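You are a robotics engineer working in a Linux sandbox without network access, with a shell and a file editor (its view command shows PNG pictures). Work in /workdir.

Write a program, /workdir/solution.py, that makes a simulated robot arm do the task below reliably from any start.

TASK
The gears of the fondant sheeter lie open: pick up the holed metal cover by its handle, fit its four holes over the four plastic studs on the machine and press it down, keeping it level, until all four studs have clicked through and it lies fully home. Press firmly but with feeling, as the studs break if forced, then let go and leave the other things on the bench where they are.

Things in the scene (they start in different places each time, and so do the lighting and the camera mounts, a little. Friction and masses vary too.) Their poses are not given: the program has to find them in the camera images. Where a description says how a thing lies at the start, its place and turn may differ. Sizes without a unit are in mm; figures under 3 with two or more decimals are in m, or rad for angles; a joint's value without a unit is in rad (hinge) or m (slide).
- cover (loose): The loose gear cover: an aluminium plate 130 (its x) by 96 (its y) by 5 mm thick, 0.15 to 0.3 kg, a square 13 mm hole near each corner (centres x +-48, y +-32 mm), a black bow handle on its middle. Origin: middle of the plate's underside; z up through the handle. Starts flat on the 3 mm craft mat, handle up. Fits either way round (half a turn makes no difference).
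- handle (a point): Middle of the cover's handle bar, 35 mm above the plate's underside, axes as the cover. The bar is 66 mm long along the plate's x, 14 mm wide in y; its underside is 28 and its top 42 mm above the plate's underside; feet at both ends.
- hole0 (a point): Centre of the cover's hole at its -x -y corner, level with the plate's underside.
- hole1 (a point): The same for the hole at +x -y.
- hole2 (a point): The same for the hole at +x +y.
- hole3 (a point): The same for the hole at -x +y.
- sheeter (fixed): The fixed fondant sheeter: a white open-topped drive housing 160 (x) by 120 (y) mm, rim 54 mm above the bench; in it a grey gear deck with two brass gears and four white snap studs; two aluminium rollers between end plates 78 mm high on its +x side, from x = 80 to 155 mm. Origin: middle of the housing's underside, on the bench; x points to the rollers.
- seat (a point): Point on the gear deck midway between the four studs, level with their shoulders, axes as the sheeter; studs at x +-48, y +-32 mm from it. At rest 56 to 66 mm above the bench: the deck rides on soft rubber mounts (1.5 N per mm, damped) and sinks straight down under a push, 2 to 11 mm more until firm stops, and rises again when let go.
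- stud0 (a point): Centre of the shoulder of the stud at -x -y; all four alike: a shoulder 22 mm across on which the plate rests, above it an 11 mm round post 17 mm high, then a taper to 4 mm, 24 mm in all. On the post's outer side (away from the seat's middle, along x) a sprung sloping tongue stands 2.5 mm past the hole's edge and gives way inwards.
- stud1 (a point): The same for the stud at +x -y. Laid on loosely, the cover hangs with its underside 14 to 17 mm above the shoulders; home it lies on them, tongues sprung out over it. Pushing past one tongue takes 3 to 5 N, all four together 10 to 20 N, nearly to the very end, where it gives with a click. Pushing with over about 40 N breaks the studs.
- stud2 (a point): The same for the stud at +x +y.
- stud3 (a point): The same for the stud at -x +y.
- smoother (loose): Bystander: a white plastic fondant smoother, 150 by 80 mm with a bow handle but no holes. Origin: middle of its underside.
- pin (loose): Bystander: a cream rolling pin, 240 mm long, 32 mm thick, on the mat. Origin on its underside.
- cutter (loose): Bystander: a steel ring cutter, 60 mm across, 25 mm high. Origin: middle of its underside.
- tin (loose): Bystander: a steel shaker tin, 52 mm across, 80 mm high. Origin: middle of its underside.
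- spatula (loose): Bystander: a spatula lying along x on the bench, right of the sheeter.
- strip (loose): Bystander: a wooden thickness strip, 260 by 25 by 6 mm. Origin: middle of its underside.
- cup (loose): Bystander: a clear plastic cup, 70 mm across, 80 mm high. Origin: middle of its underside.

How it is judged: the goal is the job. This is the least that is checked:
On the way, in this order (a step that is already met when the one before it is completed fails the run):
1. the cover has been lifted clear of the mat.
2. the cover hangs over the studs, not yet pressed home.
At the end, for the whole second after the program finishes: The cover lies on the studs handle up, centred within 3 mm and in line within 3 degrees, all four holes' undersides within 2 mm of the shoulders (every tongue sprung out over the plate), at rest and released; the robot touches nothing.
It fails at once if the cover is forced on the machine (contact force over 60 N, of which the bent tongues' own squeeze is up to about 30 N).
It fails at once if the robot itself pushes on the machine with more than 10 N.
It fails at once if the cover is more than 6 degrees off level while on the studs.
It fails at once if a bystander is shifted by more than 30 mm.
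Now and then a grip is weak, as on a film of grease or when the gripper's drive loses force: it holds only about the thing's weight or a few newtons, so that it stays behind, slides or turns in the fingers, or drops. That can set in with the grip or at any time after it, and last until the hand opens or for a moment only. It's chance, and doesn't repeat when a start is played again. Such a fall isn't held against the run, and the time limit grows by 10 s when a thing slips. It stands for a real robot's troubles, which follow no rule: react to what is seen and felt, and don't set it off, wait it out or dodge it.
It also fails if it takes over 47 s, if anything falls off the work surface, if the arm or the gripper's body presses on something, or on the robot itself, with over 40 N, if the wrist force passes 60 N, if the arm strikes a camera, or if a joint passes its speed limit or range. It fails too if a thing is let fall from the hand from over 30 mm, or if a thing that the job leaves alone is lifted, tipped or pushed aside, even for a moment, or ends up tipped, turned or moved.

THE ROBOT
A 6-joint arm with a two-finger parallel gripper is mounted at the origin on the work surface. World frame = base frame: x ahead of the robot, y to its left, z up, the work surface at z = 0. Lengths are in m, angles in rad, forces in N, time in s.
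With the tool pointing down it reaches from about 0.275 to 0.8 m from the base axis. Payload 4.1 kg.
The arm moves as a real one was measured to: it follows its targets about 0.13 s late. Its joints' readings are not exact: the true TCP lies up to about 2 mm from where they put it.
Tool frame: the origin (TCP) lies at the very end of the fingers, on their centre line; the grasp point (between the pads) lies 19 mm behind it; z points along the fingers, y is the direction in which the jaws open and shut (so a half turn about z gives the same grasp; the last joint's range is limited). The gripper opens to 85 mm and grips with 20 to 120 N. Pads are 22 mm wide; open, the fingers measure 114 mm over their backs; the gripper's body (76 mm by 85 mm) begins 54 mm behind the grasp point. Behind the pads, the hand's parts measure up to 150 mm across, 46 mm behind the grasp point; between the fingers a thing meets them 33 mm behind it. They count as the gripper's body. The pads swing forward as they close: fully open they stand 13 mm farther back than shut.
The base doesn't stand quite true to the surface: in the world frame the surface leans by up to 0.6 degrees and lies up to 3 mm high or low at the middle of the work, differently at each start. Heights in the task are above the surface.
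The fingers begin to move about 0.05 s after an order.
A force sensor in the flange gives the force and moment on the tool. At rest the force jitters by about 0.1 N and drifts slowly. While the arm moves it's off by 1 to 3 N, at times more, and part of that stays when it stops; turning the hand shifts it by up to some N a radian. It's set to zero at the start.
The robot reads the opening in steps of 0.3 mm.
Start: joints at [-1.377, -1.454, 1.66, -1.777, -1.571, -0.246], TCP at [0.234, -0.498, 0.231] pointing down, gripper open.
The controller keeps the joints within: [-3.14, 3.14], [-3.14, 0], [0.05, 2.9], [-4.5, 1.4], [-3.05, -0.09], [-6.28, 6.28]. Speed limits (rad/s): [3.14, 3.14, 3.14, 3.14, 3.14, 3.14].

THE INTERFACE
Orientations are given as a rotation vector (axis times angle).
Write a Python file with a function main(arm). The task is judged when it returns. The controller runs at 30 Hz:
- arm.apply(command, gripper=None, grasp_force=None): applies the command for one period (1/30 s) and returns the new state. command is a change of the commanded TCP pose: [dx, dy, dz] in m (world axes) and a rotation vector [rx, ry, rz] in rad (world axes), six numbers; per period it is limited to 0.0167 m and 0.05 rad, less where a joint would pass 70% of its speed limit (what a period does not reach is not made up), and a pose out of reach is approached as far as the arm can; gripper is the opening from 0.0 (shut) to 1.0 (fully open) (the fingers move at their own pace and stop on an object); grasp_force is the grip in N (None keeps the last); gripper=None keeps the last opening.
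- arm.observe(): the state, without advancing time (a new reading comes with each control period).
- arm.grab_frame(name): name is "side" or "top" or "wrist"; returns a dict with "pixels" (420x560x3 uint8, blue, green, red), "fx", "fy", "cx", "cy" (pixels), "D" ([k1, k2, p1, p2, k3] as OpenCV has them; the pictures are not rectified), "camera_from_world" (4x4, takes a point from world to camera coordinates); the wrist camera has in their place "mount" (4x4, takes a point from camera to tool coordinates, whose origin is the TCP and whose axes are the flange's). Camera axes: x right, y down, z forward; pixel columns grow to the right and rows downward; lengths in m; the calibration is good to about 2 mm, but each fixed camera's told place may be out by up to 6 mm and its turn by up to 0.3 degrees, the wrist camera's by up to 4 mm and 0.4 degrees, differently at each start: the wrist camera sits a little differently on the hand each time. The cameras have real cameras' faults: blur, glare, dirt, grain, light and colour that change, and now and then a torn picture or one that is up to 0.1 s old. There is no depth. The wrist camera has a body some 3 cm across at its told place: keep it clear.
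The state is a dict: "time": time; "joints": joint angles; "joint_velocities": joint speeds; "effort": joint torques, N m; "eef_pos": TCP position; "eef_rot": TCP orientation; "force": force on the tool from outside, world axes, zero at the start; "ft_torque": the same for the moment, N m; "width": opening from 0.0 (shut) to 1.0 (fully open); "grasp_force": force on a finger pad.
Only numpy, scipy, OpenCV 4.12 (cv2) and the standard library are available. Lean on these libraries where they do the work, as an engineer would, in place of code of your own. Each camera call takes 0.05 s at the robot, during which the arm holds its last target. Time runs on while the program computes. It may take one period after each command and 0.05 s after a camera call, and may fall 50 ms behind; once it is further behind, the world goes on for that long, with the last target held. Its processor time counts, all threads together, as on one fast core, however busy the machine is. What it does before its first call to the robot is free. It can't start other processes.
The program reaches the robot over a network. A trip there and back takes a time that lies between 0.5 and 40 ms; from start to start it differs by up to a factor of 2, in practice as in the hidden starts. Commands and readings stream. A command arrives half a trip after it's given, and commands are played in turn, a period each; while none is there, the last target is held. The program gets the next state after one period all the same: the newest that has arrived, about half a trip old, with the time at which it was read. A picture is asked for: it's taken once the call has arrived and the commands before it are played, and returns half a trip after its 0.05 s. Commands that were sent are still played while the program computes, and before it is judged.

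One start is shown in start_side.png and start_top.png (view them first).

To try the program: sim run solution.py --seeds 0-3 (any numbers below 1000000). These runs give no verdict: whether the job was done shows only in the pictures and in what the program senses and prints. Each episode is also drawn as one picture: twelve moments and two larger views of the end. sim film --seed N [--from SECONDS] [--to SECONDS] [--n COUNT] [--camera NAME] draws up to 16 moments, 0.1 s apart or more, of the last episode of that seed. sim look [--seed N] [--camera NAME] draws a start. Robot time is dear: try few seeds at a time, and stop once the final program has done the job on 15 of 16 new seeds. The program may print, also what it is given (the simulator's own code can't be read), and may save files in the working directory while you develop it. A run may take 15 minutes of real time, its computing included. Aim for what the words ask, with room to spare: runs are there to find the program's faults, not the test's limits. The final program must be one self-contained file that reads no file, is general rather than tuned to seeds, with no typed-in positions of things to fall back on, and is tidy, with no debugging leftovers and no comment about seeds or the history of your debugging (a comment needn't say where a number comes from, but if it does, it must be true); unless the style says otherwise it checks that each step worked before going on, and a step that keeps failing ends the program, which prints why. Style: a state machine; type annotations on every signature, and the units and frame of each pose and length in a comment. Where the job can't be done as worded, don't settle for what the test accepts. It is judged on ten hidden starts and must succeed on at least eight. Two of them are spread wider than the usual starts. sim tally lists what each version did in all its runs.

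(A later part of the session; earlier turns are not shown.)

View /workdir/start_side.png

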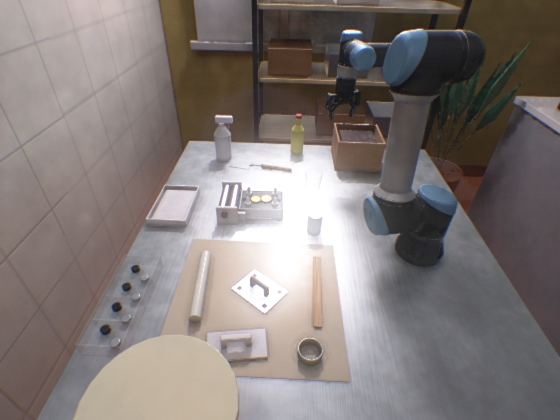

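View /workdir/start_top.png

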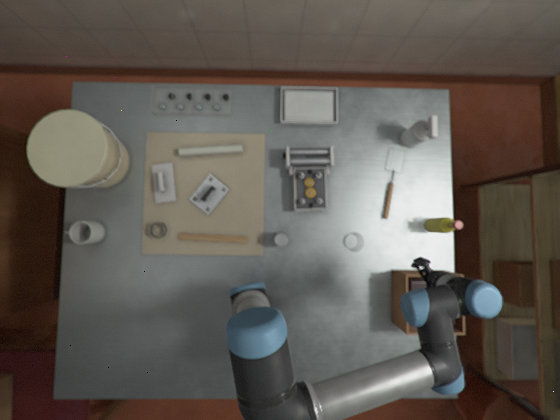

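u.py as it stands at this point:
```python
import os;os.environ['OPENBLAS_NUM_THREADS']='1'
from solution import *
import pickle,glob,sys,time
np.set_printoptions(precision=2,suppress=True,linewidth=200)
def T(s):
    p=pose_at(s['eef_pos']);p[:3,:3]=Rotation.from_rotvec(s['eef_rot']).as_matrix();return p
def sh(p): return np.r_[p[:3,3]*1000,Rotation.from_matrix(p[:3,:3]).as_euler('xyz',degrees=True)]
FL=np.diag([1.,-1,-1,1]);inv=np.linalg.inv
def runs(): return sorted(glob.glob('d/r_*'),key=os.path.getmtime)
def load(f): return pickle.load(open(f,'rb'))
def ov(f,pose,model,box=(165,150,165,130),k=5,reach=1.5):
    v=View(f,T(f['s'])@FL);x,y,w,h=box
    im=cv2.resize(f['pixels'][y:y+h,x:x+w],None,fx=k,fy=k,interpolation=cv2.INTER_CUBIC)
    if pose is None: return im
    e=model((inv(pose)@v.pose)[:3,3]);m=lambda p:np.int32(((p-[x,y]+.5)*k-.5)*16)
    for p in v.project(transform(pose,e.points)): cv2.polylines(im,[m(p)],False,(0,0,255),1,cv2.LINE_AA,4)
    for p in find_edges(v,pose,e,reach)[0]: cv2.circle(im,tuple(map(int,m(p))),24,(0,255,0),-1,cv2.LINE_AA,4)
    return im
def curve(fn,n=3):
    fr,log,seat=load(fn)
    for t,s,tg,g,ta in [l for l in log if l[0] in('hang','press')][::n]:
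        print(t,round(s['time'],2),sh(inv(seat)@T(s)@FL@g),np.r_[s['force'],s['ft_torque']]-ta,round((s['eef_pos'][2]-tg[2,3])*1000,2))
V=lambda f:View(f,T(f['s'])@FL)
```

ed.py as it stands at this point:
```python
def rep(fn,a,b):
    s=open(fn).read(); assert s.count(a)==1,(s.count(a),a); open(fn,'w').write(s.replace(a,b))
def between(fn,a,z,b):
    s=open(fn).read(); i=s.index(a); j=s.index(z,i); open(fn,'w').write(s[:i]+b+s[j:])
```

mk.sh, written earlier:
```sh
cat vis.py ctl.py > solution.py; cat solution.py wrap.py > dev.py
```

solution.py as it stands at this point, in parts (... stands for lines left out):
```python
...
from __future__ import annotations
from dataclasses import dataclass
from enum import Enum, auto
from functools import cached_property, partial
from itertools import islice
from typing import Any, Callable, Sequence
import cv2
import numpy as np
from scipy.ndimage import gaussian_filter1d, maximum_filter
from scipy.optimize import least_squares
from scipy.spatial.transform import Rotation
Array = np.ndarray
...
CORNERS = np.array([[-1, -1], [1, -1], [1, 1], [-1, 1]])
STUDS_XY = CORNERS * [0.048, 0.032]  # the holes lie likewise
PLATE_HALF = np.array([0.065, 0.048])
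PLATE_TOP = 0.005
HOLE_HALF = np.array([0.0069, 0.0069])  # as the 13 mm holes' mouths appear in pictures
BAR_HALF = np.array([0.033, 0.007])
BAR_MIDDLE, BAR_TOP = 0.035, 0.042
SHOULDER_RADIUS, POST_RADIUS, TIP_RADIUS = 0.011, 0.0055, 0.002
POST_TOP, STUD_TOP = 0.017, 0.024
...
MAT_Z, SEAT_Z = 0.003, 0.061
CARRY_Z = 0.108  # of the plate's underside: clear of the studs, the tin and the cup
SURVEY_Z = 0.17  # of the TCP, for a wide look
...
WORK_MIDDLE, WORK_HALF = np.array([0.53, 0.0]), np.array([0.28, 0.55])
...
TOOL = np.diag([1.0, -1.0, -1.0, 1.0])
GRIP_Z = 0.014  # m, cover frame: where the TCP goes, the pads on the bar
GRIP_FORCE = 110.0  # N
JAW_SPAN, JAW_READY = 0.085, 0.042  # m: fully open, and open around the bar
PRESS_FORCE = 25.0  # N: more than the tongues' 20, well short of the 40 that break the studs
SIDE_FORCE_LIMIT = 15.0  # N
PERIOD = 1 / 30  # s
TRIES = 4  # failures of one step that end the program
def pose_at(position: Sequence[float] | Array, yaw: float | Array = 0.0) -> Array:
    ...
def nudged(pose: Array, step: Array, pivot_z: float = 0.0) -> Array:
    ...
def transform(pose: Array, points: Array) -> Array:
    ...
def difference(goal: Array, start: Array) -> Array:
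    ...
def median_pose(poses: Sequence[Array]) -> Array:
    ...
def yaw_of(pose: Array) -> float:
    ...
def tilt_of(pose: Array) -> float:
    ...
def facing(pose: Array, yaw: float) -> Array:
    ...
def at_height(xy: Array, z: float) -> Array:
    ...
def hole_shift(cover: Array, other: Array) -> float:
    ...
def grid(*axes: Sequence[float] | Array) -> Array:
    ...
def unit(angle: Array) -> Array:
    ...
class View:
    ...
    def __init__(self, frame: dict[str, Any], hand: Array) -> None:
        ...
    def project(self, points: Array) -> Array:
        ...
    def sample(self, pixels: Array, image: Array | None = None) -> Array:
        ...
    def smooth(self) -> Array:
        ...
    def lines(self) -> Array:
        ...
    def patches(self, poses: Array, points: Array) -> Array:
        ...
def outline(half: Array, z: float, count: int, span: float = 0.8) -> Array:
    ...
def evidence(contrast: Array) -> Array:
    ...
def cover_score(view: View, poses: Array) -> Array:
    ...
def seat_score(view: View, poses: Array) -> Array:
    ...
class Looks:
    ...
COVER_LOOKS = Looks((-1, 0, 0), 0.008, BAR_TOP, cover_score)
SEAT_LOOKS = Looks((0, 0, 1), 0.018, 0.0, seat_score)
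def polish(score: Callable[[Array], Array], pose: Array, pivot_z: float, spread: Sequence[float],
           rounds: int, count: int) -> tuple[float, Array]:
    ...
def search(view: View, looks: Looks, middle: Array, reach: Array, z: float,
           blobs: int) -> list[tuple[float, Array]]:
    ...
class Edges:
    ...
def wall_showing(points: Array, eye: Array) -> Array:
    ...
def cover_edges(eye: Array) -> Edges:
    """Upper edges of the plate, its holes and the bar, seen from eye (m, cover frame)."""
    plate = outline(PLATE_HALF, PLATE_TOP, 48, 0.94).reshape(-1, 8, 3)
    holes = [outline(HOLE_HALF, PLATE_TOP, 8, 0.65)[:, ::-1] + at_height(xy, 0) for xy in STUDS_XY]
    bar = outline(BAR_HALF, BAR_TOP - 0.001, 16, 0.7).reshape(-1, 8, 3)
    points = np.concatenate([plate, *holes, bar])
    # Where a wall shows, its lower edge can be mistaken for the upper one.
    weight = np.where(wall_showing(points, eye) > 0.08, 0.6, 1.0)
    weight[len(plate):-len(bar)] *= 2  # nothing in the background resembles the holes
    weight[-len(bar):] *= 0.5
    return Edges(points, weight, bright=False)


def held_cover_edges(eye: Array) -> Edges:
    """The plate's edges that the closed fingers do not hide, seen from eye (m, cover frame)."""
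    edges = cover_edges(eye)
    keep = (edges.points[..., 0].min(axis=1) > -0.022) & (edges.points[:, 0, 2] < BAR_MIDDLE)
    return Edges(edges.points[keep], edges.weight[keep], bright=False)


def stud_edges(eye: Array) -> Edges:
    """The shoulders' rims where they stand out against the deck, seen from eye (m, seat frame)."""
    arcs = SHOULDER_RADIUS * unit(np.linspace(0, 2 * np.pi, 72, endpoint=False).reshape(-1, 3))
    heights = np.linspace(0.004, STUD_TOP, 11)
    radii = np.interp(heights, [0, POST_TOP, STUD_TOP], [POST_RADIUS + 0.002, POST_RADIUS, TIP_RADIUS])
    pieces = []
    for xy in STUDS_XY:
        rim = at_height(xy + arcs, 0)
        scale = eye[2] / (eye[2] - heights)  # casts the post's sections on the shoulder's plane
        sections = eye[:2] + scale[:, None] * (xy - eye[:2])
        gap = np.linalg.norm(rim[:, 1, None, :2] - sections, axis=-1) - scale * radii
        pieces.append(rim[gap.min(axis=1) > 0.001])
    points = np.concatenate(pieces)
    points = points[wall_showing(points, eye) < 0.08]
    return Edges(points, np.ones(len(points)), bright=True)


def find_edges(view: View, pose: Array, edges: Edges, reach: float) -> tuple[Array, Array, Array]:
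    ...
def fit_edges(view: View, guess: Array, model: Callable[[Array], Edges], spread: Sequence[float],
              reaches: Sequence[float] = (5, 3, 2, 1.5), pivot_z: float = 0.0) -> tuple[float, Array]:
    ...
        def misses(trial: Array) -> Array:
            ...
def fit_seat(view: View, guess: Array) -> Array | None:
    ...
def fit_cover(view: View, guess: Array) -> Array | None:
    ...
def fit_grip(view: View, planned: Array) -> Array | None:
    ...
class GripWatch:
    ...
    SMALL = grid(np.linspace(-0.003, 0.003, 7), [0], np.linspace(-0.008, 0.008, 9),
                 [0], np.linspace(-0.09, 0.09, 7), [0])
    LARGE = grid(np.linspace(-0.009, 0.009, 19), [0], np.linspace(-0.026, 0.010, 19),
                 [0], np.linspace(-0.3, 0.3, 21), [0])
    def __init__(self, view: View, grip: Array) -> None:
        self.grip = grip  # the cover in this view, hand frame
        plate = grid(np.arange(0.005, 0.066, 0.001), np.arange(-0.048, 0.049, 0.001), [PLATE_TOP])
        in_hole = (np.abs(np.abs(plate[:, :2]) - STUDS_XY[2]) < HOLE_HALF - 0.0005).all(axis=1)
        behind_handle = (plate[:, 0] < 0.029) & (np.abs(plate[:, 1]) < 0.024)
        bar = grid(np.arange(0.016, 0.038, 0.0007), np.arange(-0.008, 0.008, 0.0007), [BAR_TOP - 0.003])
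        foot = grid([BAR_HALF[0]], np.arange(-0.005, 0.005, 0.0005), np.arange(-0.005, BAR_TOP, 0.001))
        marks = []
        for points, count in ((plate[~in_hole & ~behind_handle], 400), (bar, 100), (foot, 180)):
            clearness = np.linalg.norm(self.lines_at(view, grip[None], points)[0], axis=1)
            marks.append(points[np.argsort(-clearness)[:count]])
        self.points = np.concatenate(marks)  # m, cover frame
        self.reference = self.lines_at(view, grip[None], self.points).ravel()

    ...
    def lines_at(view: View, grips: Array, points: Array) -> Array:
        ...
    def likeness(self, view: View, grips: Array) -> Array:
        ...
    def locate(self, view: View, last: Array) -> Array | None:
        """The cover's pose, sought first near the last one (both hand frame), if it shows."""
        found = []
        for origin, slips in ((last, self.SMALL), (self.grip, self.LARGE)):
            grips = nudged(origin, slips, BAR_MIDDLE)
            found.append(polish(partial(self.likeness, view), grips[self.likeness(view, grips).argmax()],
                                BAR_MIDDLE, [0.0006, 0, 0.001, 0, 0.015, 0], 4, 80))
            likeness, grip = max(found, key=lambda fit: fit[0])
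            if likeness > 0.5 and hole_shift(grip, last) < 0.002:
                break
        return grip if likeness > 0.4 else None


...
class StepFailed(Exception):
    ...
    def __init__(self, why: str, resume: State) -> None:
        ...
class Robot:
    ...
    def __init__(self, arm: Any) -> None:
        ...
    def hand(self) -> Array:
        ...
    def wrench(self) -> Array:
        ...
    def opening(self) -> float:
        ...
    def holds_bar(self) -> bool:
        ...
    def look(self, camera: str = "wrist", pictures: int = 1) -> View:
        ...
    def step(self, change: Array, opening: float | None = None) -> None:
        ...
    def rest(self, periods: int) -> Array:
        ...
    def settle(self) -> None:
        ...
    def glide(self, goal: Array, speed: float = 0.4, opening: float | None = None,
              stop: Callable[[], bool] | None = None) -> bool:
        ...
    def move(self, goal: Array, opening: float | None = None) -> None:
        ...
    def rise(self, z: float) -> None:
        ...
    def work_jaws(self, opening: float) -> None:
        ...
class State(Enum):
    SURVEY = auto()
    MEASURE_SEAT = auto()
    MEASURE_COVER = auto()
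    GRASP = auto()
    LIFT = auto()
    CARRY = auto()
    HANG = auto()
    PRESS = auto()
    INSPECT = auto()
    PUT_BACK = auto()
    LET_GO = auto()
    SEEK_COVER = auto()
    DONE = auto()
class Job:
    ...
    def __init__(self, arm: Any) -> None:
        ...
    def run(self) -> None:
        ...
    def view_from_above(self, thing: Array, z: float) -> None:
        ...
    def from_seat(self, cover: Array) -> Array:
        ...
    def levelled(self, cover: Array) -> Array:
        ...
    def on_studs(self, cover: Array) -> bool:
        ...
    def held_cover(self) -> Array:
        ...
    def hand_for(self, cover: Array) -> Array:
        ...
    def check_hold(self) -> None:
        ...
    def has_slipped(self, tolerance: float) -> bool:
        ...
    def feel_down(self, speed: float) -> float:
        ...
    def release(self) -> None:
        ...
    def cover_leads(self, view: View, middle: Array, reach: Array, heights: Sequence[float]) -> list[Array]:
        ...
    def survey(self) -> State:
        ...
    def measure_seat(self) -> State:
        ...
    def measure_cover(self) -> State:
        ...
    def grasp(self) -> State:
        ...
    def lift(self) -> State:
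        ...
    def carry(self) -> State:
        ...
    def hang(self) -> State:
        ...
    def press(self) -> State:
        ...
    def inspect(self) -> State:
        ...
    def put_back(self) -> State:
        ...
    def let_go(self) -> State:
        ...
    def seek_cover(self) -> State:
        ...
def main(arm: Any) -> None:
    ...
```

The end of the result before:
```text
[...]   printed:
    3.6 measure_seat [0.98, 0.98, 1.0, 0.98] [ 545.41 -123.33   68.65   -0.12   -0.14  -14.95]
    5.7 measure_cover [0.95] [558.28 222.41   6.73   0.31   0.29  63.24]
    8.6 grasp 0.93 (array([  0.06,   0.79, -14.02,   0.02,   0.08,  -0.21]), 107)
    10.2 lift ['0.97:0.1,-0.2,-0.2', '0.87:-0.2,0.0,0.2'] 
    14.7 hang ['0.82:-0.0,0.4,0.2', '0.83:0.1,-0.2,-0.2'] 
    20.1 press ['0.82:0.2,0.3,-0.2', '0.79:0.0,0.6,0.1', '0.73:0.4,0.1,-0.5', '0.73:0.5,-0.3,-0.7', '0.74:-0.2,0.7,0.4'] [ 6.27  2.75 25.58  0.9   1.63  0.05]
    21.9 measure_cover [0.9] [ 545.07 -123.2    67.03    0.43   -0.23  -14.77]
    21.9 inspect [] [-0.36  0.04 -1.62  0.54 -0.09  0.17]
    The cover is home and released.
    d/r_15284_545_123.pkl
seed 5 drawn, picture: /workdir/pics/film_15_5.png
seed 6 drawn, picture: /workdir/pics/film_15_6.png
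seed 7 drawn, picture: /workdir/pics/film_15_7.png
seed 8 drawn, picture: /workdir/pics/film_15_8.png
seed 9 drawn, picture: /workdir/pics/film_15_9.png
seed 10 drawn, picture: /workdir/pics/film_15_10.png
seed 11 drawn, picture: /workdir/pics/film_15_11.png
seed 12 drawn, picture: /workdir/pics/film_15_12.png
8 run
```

```bash
cd /workdir; python3 - <<'E'
from u import *
I=[]
for k in ['534_198','529_354','491_177','561_257']:
    fn=glob.glob('d/r_*'+k+'.pkl')[0];fr,log,seat=load(fn)
    f=[f for f in fr if f['tag']=='inspect'][0]
    p=[g for g in fr if g['tag']=='press' and g['s']['time']<f['s']['time']][-1]
    b=(170,105,160,170)
    I.append(np.hstack([ov(f,None,None,b,3),ov(f,fit_cover(V(f),seat),cover_edges,b,3),ov(f,seat@pose_at([0,0,-.0015]),cover_edges,b,3),ov(p,None,None,(165,130,160,170),3)]))
cv2.imwrite('m.png',np.vstack(I))
for k in ['491_177','561_257','529_354']:
    fr,log,seat=load(glob.glob('d/r_*'+k+'.pkl')[0]);print(k)
    for t,s,tg,g,ta in [l for l in log if l[0] in('hang','press') and 13<l[1]['time']<23][::6]:
        print(t,round(s['time'],1),sh(inv(seat)@T(s)@FL@g)[:3],np.r_[s['force'],s['ft_torque']]-ta,round(s['grasp_force']))
E
```

View /workdir/m.png

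```text
Traceback (most recent call last):
  File "<stdin>", line 5, in <module>
IndexError: list index out of range
```

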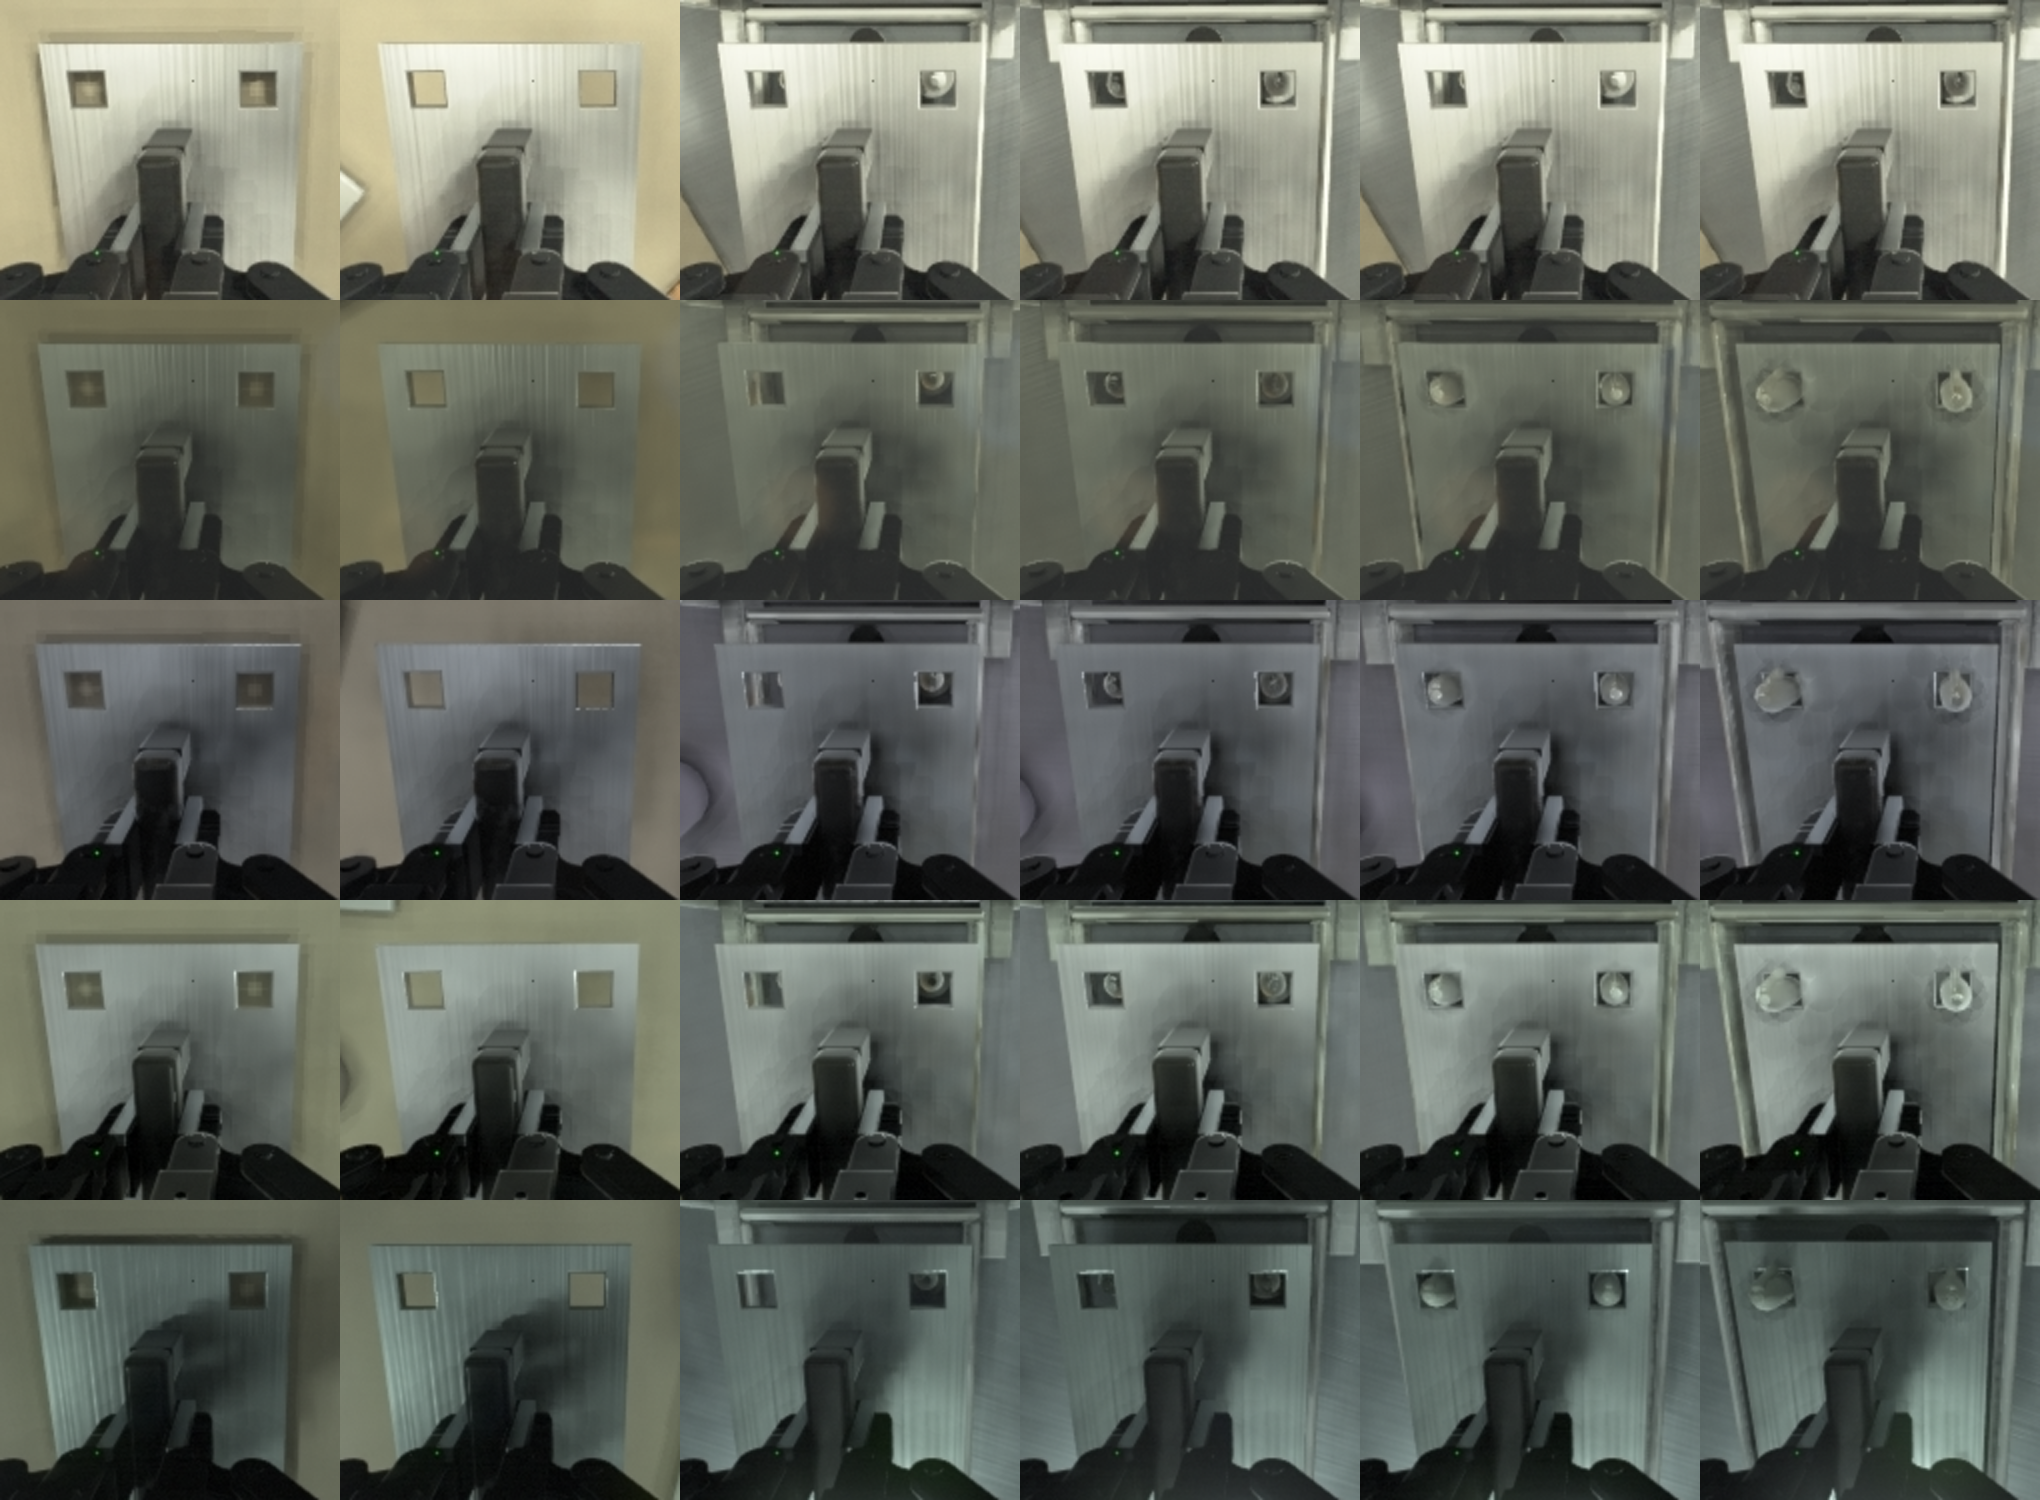

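```bash
cd /workdir; cat >> u.py <<'E'
def insp(fr): return [(f,p) for p,f in zip(fr,fr[1:]) if f['tag'] in('measure_cover','inspect') and p['tag'] in('press','hang')]
E
python3 - <<'E'
from u import *
I=[]
for k in ['534_198','529_354','491_177','561_257']:
    fn=glob.glob('d/r_*'+k+'.pkl')[0];fr,log,seat=load(fn)
    f,p=insp(fr)[0]
    b=(170,105,160,170)
    I.append(np.hstack([ov(f,None,None,b,3),ov(f,fit_cover(V(f),seat),cover_edges,b,3),ov(f,seat@pose_at([0,0,-.0015]),cover_edges,b,3)]))
cv2.imwrite('m2.png',np.vstack(I))
for k in ['491_177','561_257','529_354']:
    fr,log,seat=load(glob.glob('d/r_*'+k+'.pkl')[0]);print(k)
    for t,s,tg,g,ta in [l for l in log if l[0] in('hang','press') and 13<l[1]['time']<23][::6]:
        print(t,round(s['time'],1),sh(inv(seat)@T(s)@FL@g)[:3],np.r_[s['force'],s['ft_torque']]-ta,round(s['grasp_force']))
E
```

View /workdir/m2.png

```text
491_177
hang 13.0 [-0.07  0.08 27.88] [-1.08  0.81 -1.63  0.03 -0.07 -0.03] 107
hang 13.2 [-0.05  0.06 27.4 ] [-0.06 -0.43  0.2  -0.    0.01  0.  ] 107
hang 13.4 [-0.07  0.07 25.52] [-0.19  0.06 -0.07 -0.02 -0.01 -0.  ] 107
hang 13.6 [-0.07  0.07 23.52] [ 0.22  0.12 -0.13  0.   -0.01 -0.  ] 107
hang 13.8 [-0.07  0.07 21.53] [ 0.33  0.04  0.02 -0.01 -0.02 -0.  ] 107
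hang 14.0 [ 0.01  0.05 19.58] [ 0.96  0.32  0.33  0.05 -0.25 -0.02] 107
hang 14.2 [ 0.14  0.02 17.67] [ 2.07  0.48  0.79  0.14 -0.52 -0.03] 107
hang 14.4 [ 0.26  0.01 15.74] [ 3.15  0.56  1.3   0.2  -0.78 -0.02] 107
hang 14.6 [ 0.44 -0.02 13.82] [ 3.79  0.82  1.82  0.26 -1.02 -0.01] 107
press 14.8 [ 0.59 -0.1  11.93] [ 2.98  0.93  3.37  0.25 -0.9  -0.01] 107
press 15.0 [ 0.66 -0.17 10.63] [ 2.46  1.07  4.32  0.2  -0.67 -0.04] 108
press 15.2 [ 0.69 -0.22  9.47] [ 2.1   0.81  5.23  0.16 -0.54 -0.02] 108
press 15.4 [ 0.72 -0.26  8.31] [ 1.99  0.72  5.47  0.14 -0.5  -0.01] 108
press 15.7 [ 0.74 -0.3   6.91] [ 2.06  0.96  6.21  0.12 -0.47 -0.01] 108
press 15.9 [ 0.76 -0.33  5.99] [ 2.13  0.68  6.89  0.11 -0.42 -0.02] 108
press 16.1 [ 0.78 -0.35  4.87] [ 1.56  0.63  7.59  0.11 -0.39 -0.03] 108
press 16.3 [ 0.8  -0.38  3.75] [ 1.45  0.69  8.24  0.09 -0.37 -0.03] 108
press 16.5 [ 0.75 -0.32  2.18] [ 2.54  0.29  6.05  0.07 -0.5  -0.01] 108
press 16.7 [ 0.74 -0.31  1.31] [ 2.    0.31  6.31  0.08 -0.32  0.  ] 108
press 16.9 [ 0.59 -0.27 -0.01] [ 1.17 -0.1   4.22 -0.05 -0.17 -0.  ] 108
press 17.1 [-0.17 -0.13 -1.62] [-6.77 -1.08  4.7  -0.18  1.78 -0.08] 108
press 17.3 [-0.29 -0.18 -2.64] [-5.47 -1.16  5.95 -0.13  1.43 -0.07] 108
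press 17.6 [-0.35 -0.18 -3.69] [-3.96 -0.57  7.85 -0.02  1.12 -0.1 ] 109
press 17.8 [-0.46 -0.19 -4.71] [-4.62 -0.39  9.22 -0.01  1.11 -0.06] 109
press 18.0 [-0.57 -0.2  -5.72] [-4.59 -0.46 10.25  0.03  1.09 -0.07] 109
press 18.2 [-0.5  -0.2  -6.69] [-1.87 -0.28 10.09  0.17  0.02  0.  ] 109
press 19.0 [-0.48 -0.22 -7.68] [-2.04  0.14 11.66  0.26  0.08 -0.02] 109
press 19.2 [-0.45 -0.25 -8.55] [-2.55  0.06 12.76  0.32  0.19  0.01] 109
press 19.4 [-0.42 -0.29 -9.42] [-2.19  0.43 14.02  0.34  0.19  0.01] 110
press 19.6 [-0.18 -0.52 -9.76] [-4.41  2.03 24.25  0.8   0.72 -0.02] 111
press 20.3 [-0.13 -0.56 -9.78] [-3.09  2.38 24.91  0.83  0.43 -0.02] 111
press 20.5 [-0.2  -0.49 -9.68] [ 2.39 -0.55 14.    0.12 -1.06  0.03] 110
press 20.7 [-0.4  -0.22 -8.47] [ 2.78 -0.09  9.87  0.18 -1.09 -0.03] 109
press 20.9 [-0.49 -0.1  -6.7 ] [ 2.48 -0.33  7.03  0.14 -1.05 -0.02] 109
press 21.1 [-0.6   0.02 -4.92] [ 1.79 -0.16  3.95  0.12 -0.93 -0.01] 108
561_257
hang 13.0 [-0.12  0.04 17.8 ] [-0.25 -0.12 -0.01  0.01  0.02 -0.  ] 107
hang 13.2 [-0.1   0.02 15.87] [-0.43  0.2   1.8   0.07  0.16  0.01] 107
hang 13.4 [-0.02 -0.01 14.04] [-0.9   0.35  3.2   0.11  0.26  0.  ] 108
press 13.6 [ 0.05 -0.05 12.17] [-0.99  0.29  4.58  0.08  0.27  0.  ] 108
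press 13.8 [ 0.08 -0.07 10.78] [-0.9   0.16  5.32  0.1   0.31 -0.01] 108
press 14.0 [ 0.11 -0.08  9.62] [-1.01  0.23  5.8   0.12  0.35  0.01] 108
press 14.2 [ 0.13 -0.1   8.47] [-1.06  0.35  6.13  0.12  0.35  0.01] 108
press 14.5 [ 0.15 -0.11  6.97] [-1.6   0.63  6.86  0.12  0.4   0.  ] 108
press 14.7 [ 0.18 -0.12  6.19] [-1.6   0.48  7.1   0.12  0.43 -0.  ] 108
press 14.9 [ 0.21 -0.14  5.09] [-1.45  0.52  7.7   0.15  0.45 -0.  ] 108
press 15.1 [ 0.23 -0.16  4.  ] [-1.53  0.58  8.6   0.15  0.49 -0.01] 108
press 15.3 [ 0.13 -0.15  2.76] [-2.38  0.5   6.41  0.07  0.5   0.01] 108
press 15.6 [ 0.1  -0.08  1.37] [-0.58 -0.05  4.07  0.03  0.15  0.  ] 108
press 15.8 [ 0.54 -0.03  0.27] [ 5.98 -1.88  1.97 -0.46 -1.7   0.02] 108
press 16.0 [ 0.48  0.04 -0.94] [ 0.25 -0.6   4.31  0.11  0.02 -0.02] 108
press 16.2 [ 0.45  0.04 -2.16] [-0.25 -0.19  5.46  0.25  0.25 -0.02] 108
press 16.4 [ 0.52  0.04 -3.31] [-0.21  0.46  6.92  0.34  0.33 -0.01] 109
press 16.6 [ 0.54  0.03 -4.32] [-1.    0.89  8.7   0.48  0.57  0.  ] 109
press 16.9 [ 0.54  0.03 -5.35] [-2.08  1.29 10.65  0.6   0.77 -0.02] 109
press 17.1 [ 0.56  0.02 -6.32] [-2.43  1.81 11.53  0.65  0.87 -0.02] 109
press 17.3 [ 0.6  -0.02 -7.31] [-2.75  1.83 13.05  0.71  0.95 -0.02] 109
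press 17.5 [ 0.86 -0.16 -7.56] [-4.24  2.88 21.29  0.99  1.36 -0.03] 111
press 17.7 [ 0.93 -0.21 -7.62] [-4.52  3.28 24.64  1.09  1.41 -0.02] 111
press 17.9 [ 0.9  -0.2  -7.63] [-2.21  2.11 23.72  0.85  0.86 -0.01] 111
press 18.1 [ 0.6  -0.15 -7.33] [ 2.17 -1.12 10.54 -0.03 -0.27 -0.  ] 109
press 18.3 [ 0.35 -0.09 -5.82] [ 1.4  -1.24  7.69 -0.05 -0.14  0.01] 109
press 18.5 [ 0.16 -0.03 -4.08] [ 1.14 -1.    5.08 -0.03 -0.1   0.02] 108
529_354
hang 13.0 [-0.17  0.14 29.93] [ 1.47  8.23 -3.63  0.25  0.    0.25] 85
hang 13.2 [-0.13  0.12 27.8 ] [ 1.53  8.28 -2.68  0.24 -0.01  0.29] 85
hang 13.5 [-0.1   0.09 27.7 ] [ 0.14  0.06  0.07 -0.    0.01  0.01] 85
hang 13.7 [-0.11  0.1  26.14] [-0.08 -0.19  0.09 -0.   -0.01  0.  ] 85
hang 13.9 [-0.11  0.11 24.15] [ 0.18 -0.07  0.32 -0.   -0.    0.01] 85
hang 14.1 [-0.11  0.1  22.15] [-0.09  0.21  0.03  0.01  0.01 -0.  ] 85
hang 14.3 [-0.11  0.1  20.15] [-0.1   0.26  0.3   0.    0.01  0.  ] 85
hang 14.5 [-0.12  0.11 18.15] [-0.07  0.23  0.7  -0.    0.04 -0.01] 85
hang 14.7 [-0.17  0.08 16.17] [-0.76  0.16  1.45  0.03  0.23 -0.  ] 85
hang 14.9 [-0.06  0.01 14.39] [-0.9   0.65  3.87  0.1   0.23 -0.02] 85
press 15.1 [ 0.04 -0.06 12.57] [-0.57  0.3   5.14  0.07  0.21 -0.02] 85
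press 15.3 [ 0.08 -0.11 11.06] [-0.79  0.25  5.89  0.05  0.24 -0.01] 85
press 15.5 [ 0.11 -0.14  9.91] [-0.58  0.3   6.37  0.05  0.22 -0.02] 85
press 15.7 [ 0.14 -0.17  8.79] [-0.7   0.41  7.2   0.05  0.24  0.  ] 85
press 15.9 [ 0.18 -0.2   7.69] [-0.5   0.44  7.38  0.04  0.2   0.  ] 85
press 16.2 [ 0.22 -0.22  6.57] [-0.75  0.44  8.26  0.07  0.22 -0.  ] 86
press 16.4 [ 0.25 -0.26  5.54] [-0.79  0.2   9.05  0.06  0.22 -0.02] 86
press 16.6 [ 0.28 -0.28  4.5 ] [-0.39  0.29  9.56  0.06  0.2   0.  ] 86
press 16.8 [ 0.33 -0.32  3.5 ] [-0.25  0.09  9.84  0.07  0.15  0.01] 86
press 17.0 [ 0.37 -0.35  2.42] [-0.56 -0.01 10.78  0.05  0.15  0.  ] 86
press 17.2 [ 0.4  -0.29  1.42] [ 0.31  0.79  9.39  0.03 -0.05 -0.01] 86
press 17.4 [ 0.27 -0.19 -0.01] [ 0.61  0.17  6.18 -0.06 -0.16 -0.01] 86
press 17.6 [ 0.23 -0.16 -1.24] [ 0.57  0.27  3.62 -0.03 -0.16 -0.  ] 85
press 17.9 [-0.02 -0.11 -2.7 ] [-2.24  0.78  6.79  0.29  0.58 -0.01] 84
press 18.1 [ 0.03 -0.12 -3.63] [-2.42  1.53  8.26  0.43  0.65 -0.01] 84
press 18.3 [ 0.03 -0.13 -4.65] [-3.07  2.06  9.99  0.57  0.77 -0.01] 85
press 18.5 [ 0.09 -0.14 -5.57] [-2.32  3.14 12.66  0.76  0.61 -0.01] 85
press 18.8 [ 0.34 -0.14 -6.45] [-0.45  2.13 13.16  0.62  0.07 -0.02] 88
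press 19.0 [ 0.4  -0.14 -7.17] [-0.44  2.45 13.58  0.62 -0.02 -0.01] 90
press 19.2 [ 0.42 -0.14 -8.03] [ 0.07  2.33 13.8   0.61 -0.06 -0.01] 92
press 19.4 [ 0.44 -0.13 -8.88] [ 0.36  2.41 14.39  0.57 -0.08 -0.01] 92
press 20.8 [  0.39  -0.12 -10.18] [ 0.44  1.67 12.37  0.44 -0.09  0.01] 85
press 21.0 [  0.38  -0.12 -10.82] [ 0.25  1.64 12.91  0.42 -0.07 -0.01] 85
press 21.2 [  0.37  -0.12 -11.75] [ 0.3   1.38 12.56  0.42 -0.07 -0.  ] 85
press 21.4 [  0.36  -0.14 -12.72] [ 0.43  1.58 12.76  0.38 -0.07 -0.01] 85
press 22.6 [-0.5  -0.13 -6.02] [ 0.23  1.31 12.55  0.36 -0.05 -0.  ] 85
press 22.8 [-0.54 -0.09 -5.32] [ 2.4  -0.54  7.17 -0.1  -0.62  0.01] 85
press 23.0 [-0.71 -0.02 -3.65] [ 1.4  -0.33  4.55 -0.12 -0.39 -0.  ] 84
```

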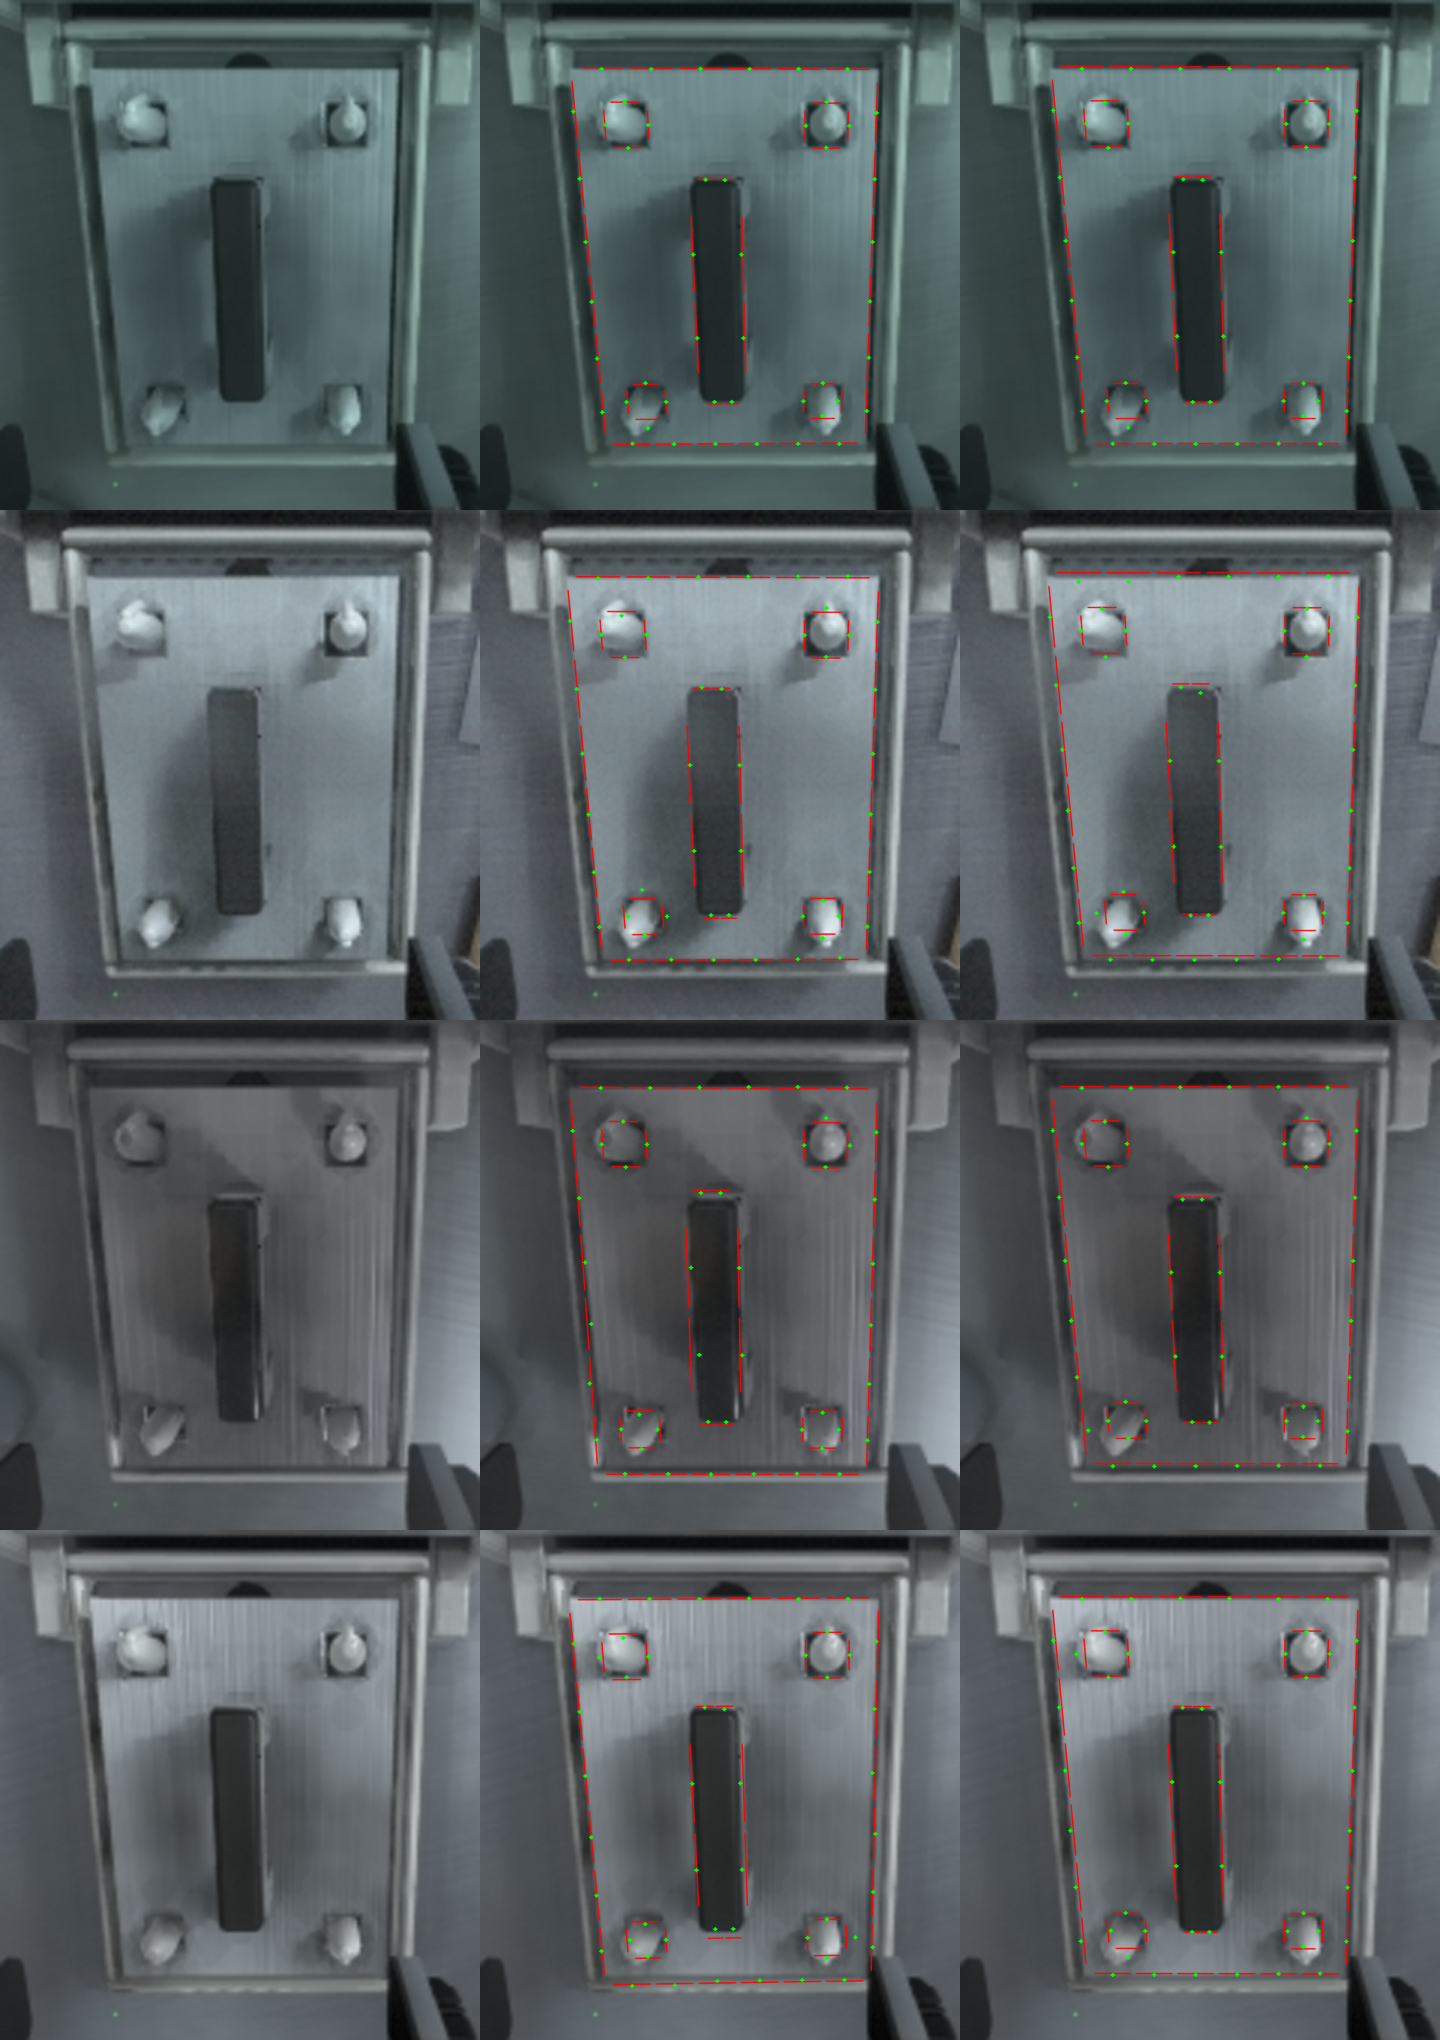

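```bash
cd /workdir; python3 - <<'E'
from ed import *
rep('vis.py','def stud_edges','''def hung_cover_edges(eye: Array) -> Edges:
    """The cover's edges that studs standing in its holes do not hide, seen from eye (m, cover frame)."""
    edges = cover_edges(eye)
    middles = edges.points.mean(axis=1)
    of_hole = np.linalg.norm(np.abs(middles[:, :2]) - STUDS_XY[2], axis=1) < 2 * HOLE_HALF[0]
    keep = ~(of_hole & (wall_showing(edges.points, eye) > 0))
    weight = np.where(middles[:, 2] > BAR_MIDDLE, 1.0, edges.weight)
    return Edges(edges.points[keep], weight[keep], bright=False)


def stud_edges''')
rep('vis.py','outline(BAR_HALF, BAR_TOP - 0.001, 16, 0.7).reshape(-1, 8, 3)','outline(BAR_HALF - 0.0002, BAR_TOP - 0.002, 16, 0.7).reshape(-1, 8, 3)  # its edges are rounded')
E
sh mk.sh; python3 - <<'E'
from u import *
for fn in runs():
    fr,log,seat=load(fn)
    for f,p in insp(fr)[:2]:
        v=V(f);o=[]
        for z in(-1.5,2,5.5,9,12.5,16):
            m,q=fit_edges(v,seat@pose_at([0,0,z/1000]),hung_cover_edges,[.001,.001,.002,.006,.008,.005],(2,1.5,1));q=sh(inv(seat)@q)
            o.append('%.2f %5.1f %4.1f %4.1f'%(m,q[2],q[3],q[4]))
        print(fn[-11:-4],' | '.join(o))
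import solution
src=open('solution.py').read()
for cnt in('400), (bar, 100), (foot, 180','400), (bar, 150), (foot, 0','500), (bar, 120), (foot, 60'):
    ns={'__name__':'solution'};exec(src.replace('400), (bar, 100), (foot, 180',cnt).replace('hole_shift(grip, last) < 0.002','True'),ns);print(cnt)
    for fn in runs()[1:]:
        fr,log,seat=load(fn);i=[k for k,f in enumerate(fr) if f['tag']=='hang'][0]
        r=[f for f in fr[:i] if f['tag']=='grasp'][-1];g=fr[i]['grip'];w=ns['GripWatch'](V(r),g)
        E=np.array([sh(w.locate(V(f),g))-sh(g) for f in fr if f['tag']=='hang'])[:,[0,2,4]]
        print(E[np.abs(E).argmax(0),[0,1,2]].round(1),end='')
    print()
E
```

```text
523_148 0.96  -1.4  0.6  0.2 | 0.96  -1.3  0.6  0.2 | 0.79   3.8 -0.0  0.9 | 0.70   9.7  2.5 -1.3 | 0.65  11.6  1.2  0.8 | 0.65  11.7  1.2  0.8
450_335 1.00  -0.5  0.8 -0.3 | 1.00  -0.5  0.8 -0.3 | 0.79   4.2 -0.2  0.4 | 0.75   9.0  0.8  1.2 | 0.50  12.7  2.0 -0.4 | 0.62  13.9 -0.1  0.6
453_230 0.95  -1.4  0.5 -0.3 | 0.95  -1.4  0.5 -0.4 | 0.85   4.1 -0.2  0.7 | 0.80  10.3  0.7 -1.5 | 0.71  10.6  0.8  0.2 | 0.52  13.5  0.9 -0.8
496_189 1.00  -1.8  0.2 -0.2 | 1.00  -1.8  0.2 -0.2 | 0.86   4.2 -0.8  0.8 | 0.85   9.8  0.7 -0.9 | 0.77   9.9  0.8 -0.8 | 0.60  13.9  1.9 -0.3
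532_225 0.45   4.0 -2.4 -1.2 | 0.73   9.9 -0.7  0.8 | 0.70  10.6 -0.3  0.4 | 0.81  12.4  0.5  0.1 | 0.88  12.4  0.5  0.0 | 0.90  13.4  0.3  0.6
532_225 0.98   0.5  0.3  2.6 | 0.98   0.5  0.3  2.6 | 0.98   0.5  0.4  2.5 | 0.58   7.9  1.1 -0.0 | 0.71  12.0  0.9  0.7 | 0.66  13.1  1.1 -1.0
534_198 1.00  -1.9  0.5 -0.3 | 1.00  -1.9  0.5 -0.3 | 0.67   2.3  0.5  2.8 | 0.64   8.4  3.3 -0.8 | 0.56  13.0  1.5  0.5 | 0.66  13.7 -0.6  0.0
505_132 1.00  -1.7  0.5 -0.1 | 1.00  -1.6  0.5 -0.0 | 0.77   5.2  2.5 -1.0 | 0.61   7.0  2.2 -0.5 | 0.62   9.2 -0.1  1.4 | 0.80  17.3 -0.6 -1.7
510_177 1.00  -1.8  0.3 -0.2 | 1.00  -1.8  0.3 -0.2 | 0.75   4.1  1.9  1.2 | 0.73   9.0  1.7 -0.9 | 0.70   7.5 -0.5  1.8 | 0.68  16.2 -0.6 -1.5
529_354 0.85  -1.0  0.6  0.4 | 0.88  -1.0  0.6  0.3 | 0.71   3.9  0.3  0.4 | 0.70   8.4  3.0 -0.7 | 0.54  13.0 -0.2  0.6 | 0.69  15.0  0.3 -0.3
529_354 0.92  -1.4  0.6  0.3 | 0.92  -1.4  0.5  0.3 | 0.79   0.8  0.6  2.2 | 0.66   8.0  2.7 -0.6 | 0.73  11.4  1.3  1.1 | 0.73  16.0  0.2 -0.5
554_257 0.95  -1.2  0.0 -0.2 | 0.95  -1.2  0.0 -0.2 | 0.81   4.4  1.6  0.3 | 0.80   8.8  0.5 -0.9 | 0.67  12.0  1.0  0.3 | 0.64  12.9 -1.3 -0.1
561_257 0.96  -1.7  0.6 -0.1 | 0.94  -1.7  0.5 -0.1 | 0.83   1.5  0.2  1.2 | 0.62  10.7  0.6  0.9 | 0.67  10.8  1.3  0.9 | 0.59  15.4 -0.1 -0.9
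561_257 0.96  -1.5  1.0  0.0 | 0.96  -1.5  1.0  0.1 | 0.75   3.2  1.6  0.8 | 0.64   9.1  0.0  1.4 | 0.59  11.8 -0.4  0.3 | 0.55  15.2  0.4 -1.0
545_123 0.93  -1.7  0.4 -0.0 | 0.93  -1.8  0.4 -0.0 | 0.73   4.0  1.8  0.9 | 0.88   6.4  3.3  1.0 | 0.68   7.2 -0.2  1.6 | 0.45  15.3 -0.5  0.9
491_177 0.90  -0.2  0.2 -0.0 | 0.94  -0.2  0.2 -0.0 | 0.73   3.9  1.2  1.1 | 0.75   7.2  2.6  0.2 | 0.75   8.5  0.5  1.7 | 0.64  10.0 -0.7  0.9
491_177 0.94  -0.3  0.2  0.0 | 0.98  -0.3  0.2  0.1 | 0.90   2.2  0.5  2.9 | 0.64   8.4  1.1 -0.8 | 0.79   8.0  2.2  1.6 | 0.61  13.8 -0.0 -0.5
400), (bar, 100), (foot, 180
[ 0.3 -0.7 -0.6][ 0.5 -1.1 -1. ][ 0.5 -1.  -1.1][-0.1 -0.7 -0.1][-0.2 -0.8 -0.3][-0.  -0.4  0.2][-0.3 -0.9  0.4][ 0.8 -0.7 -0.9][ 0.2 -1.1 -0.9][ 0.1 -0.9 -0.7][0.1 0.4 0.3][ 0.8 -1.5 -1.8]
400), (bar, 150), (foot, 0
[ 0.3 -0.7 -0.6][-0.1 -0.6 -0.3][ 0.3 -0.5 -0.6][ 0.1 -1.4 -0.3][-0.1 -0.9 -0.7][ 0.  -0.9 -0.1][-0.3 -1.2  0.5][ 0.8 -0.2 -0.5][ 0.1 -1.2 -1.1][ 0.2 -0.5 -0.6][-0.1  0.8  0.9][ 0.7 -1.5 -2. ]
500), (bar, 120), (foot, 60
[ 0.2 -0.6 -0.5][ 0.2 -0.8 -0.7][ 0.4 -0.7 -0.6][-0.1 -0.6 -0.2][-0.4 -1.2 -0.3][ 0.1 -0.8 -0.2][-0.3 -1.3  0.5][ 0.8 -0.4 -0.6][ 0.1 -1.1 -0.8][ 0.2 -0.7 -0.7][-0.1  0.7  0.7][ 0.7 -1.5 -2. ]
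```

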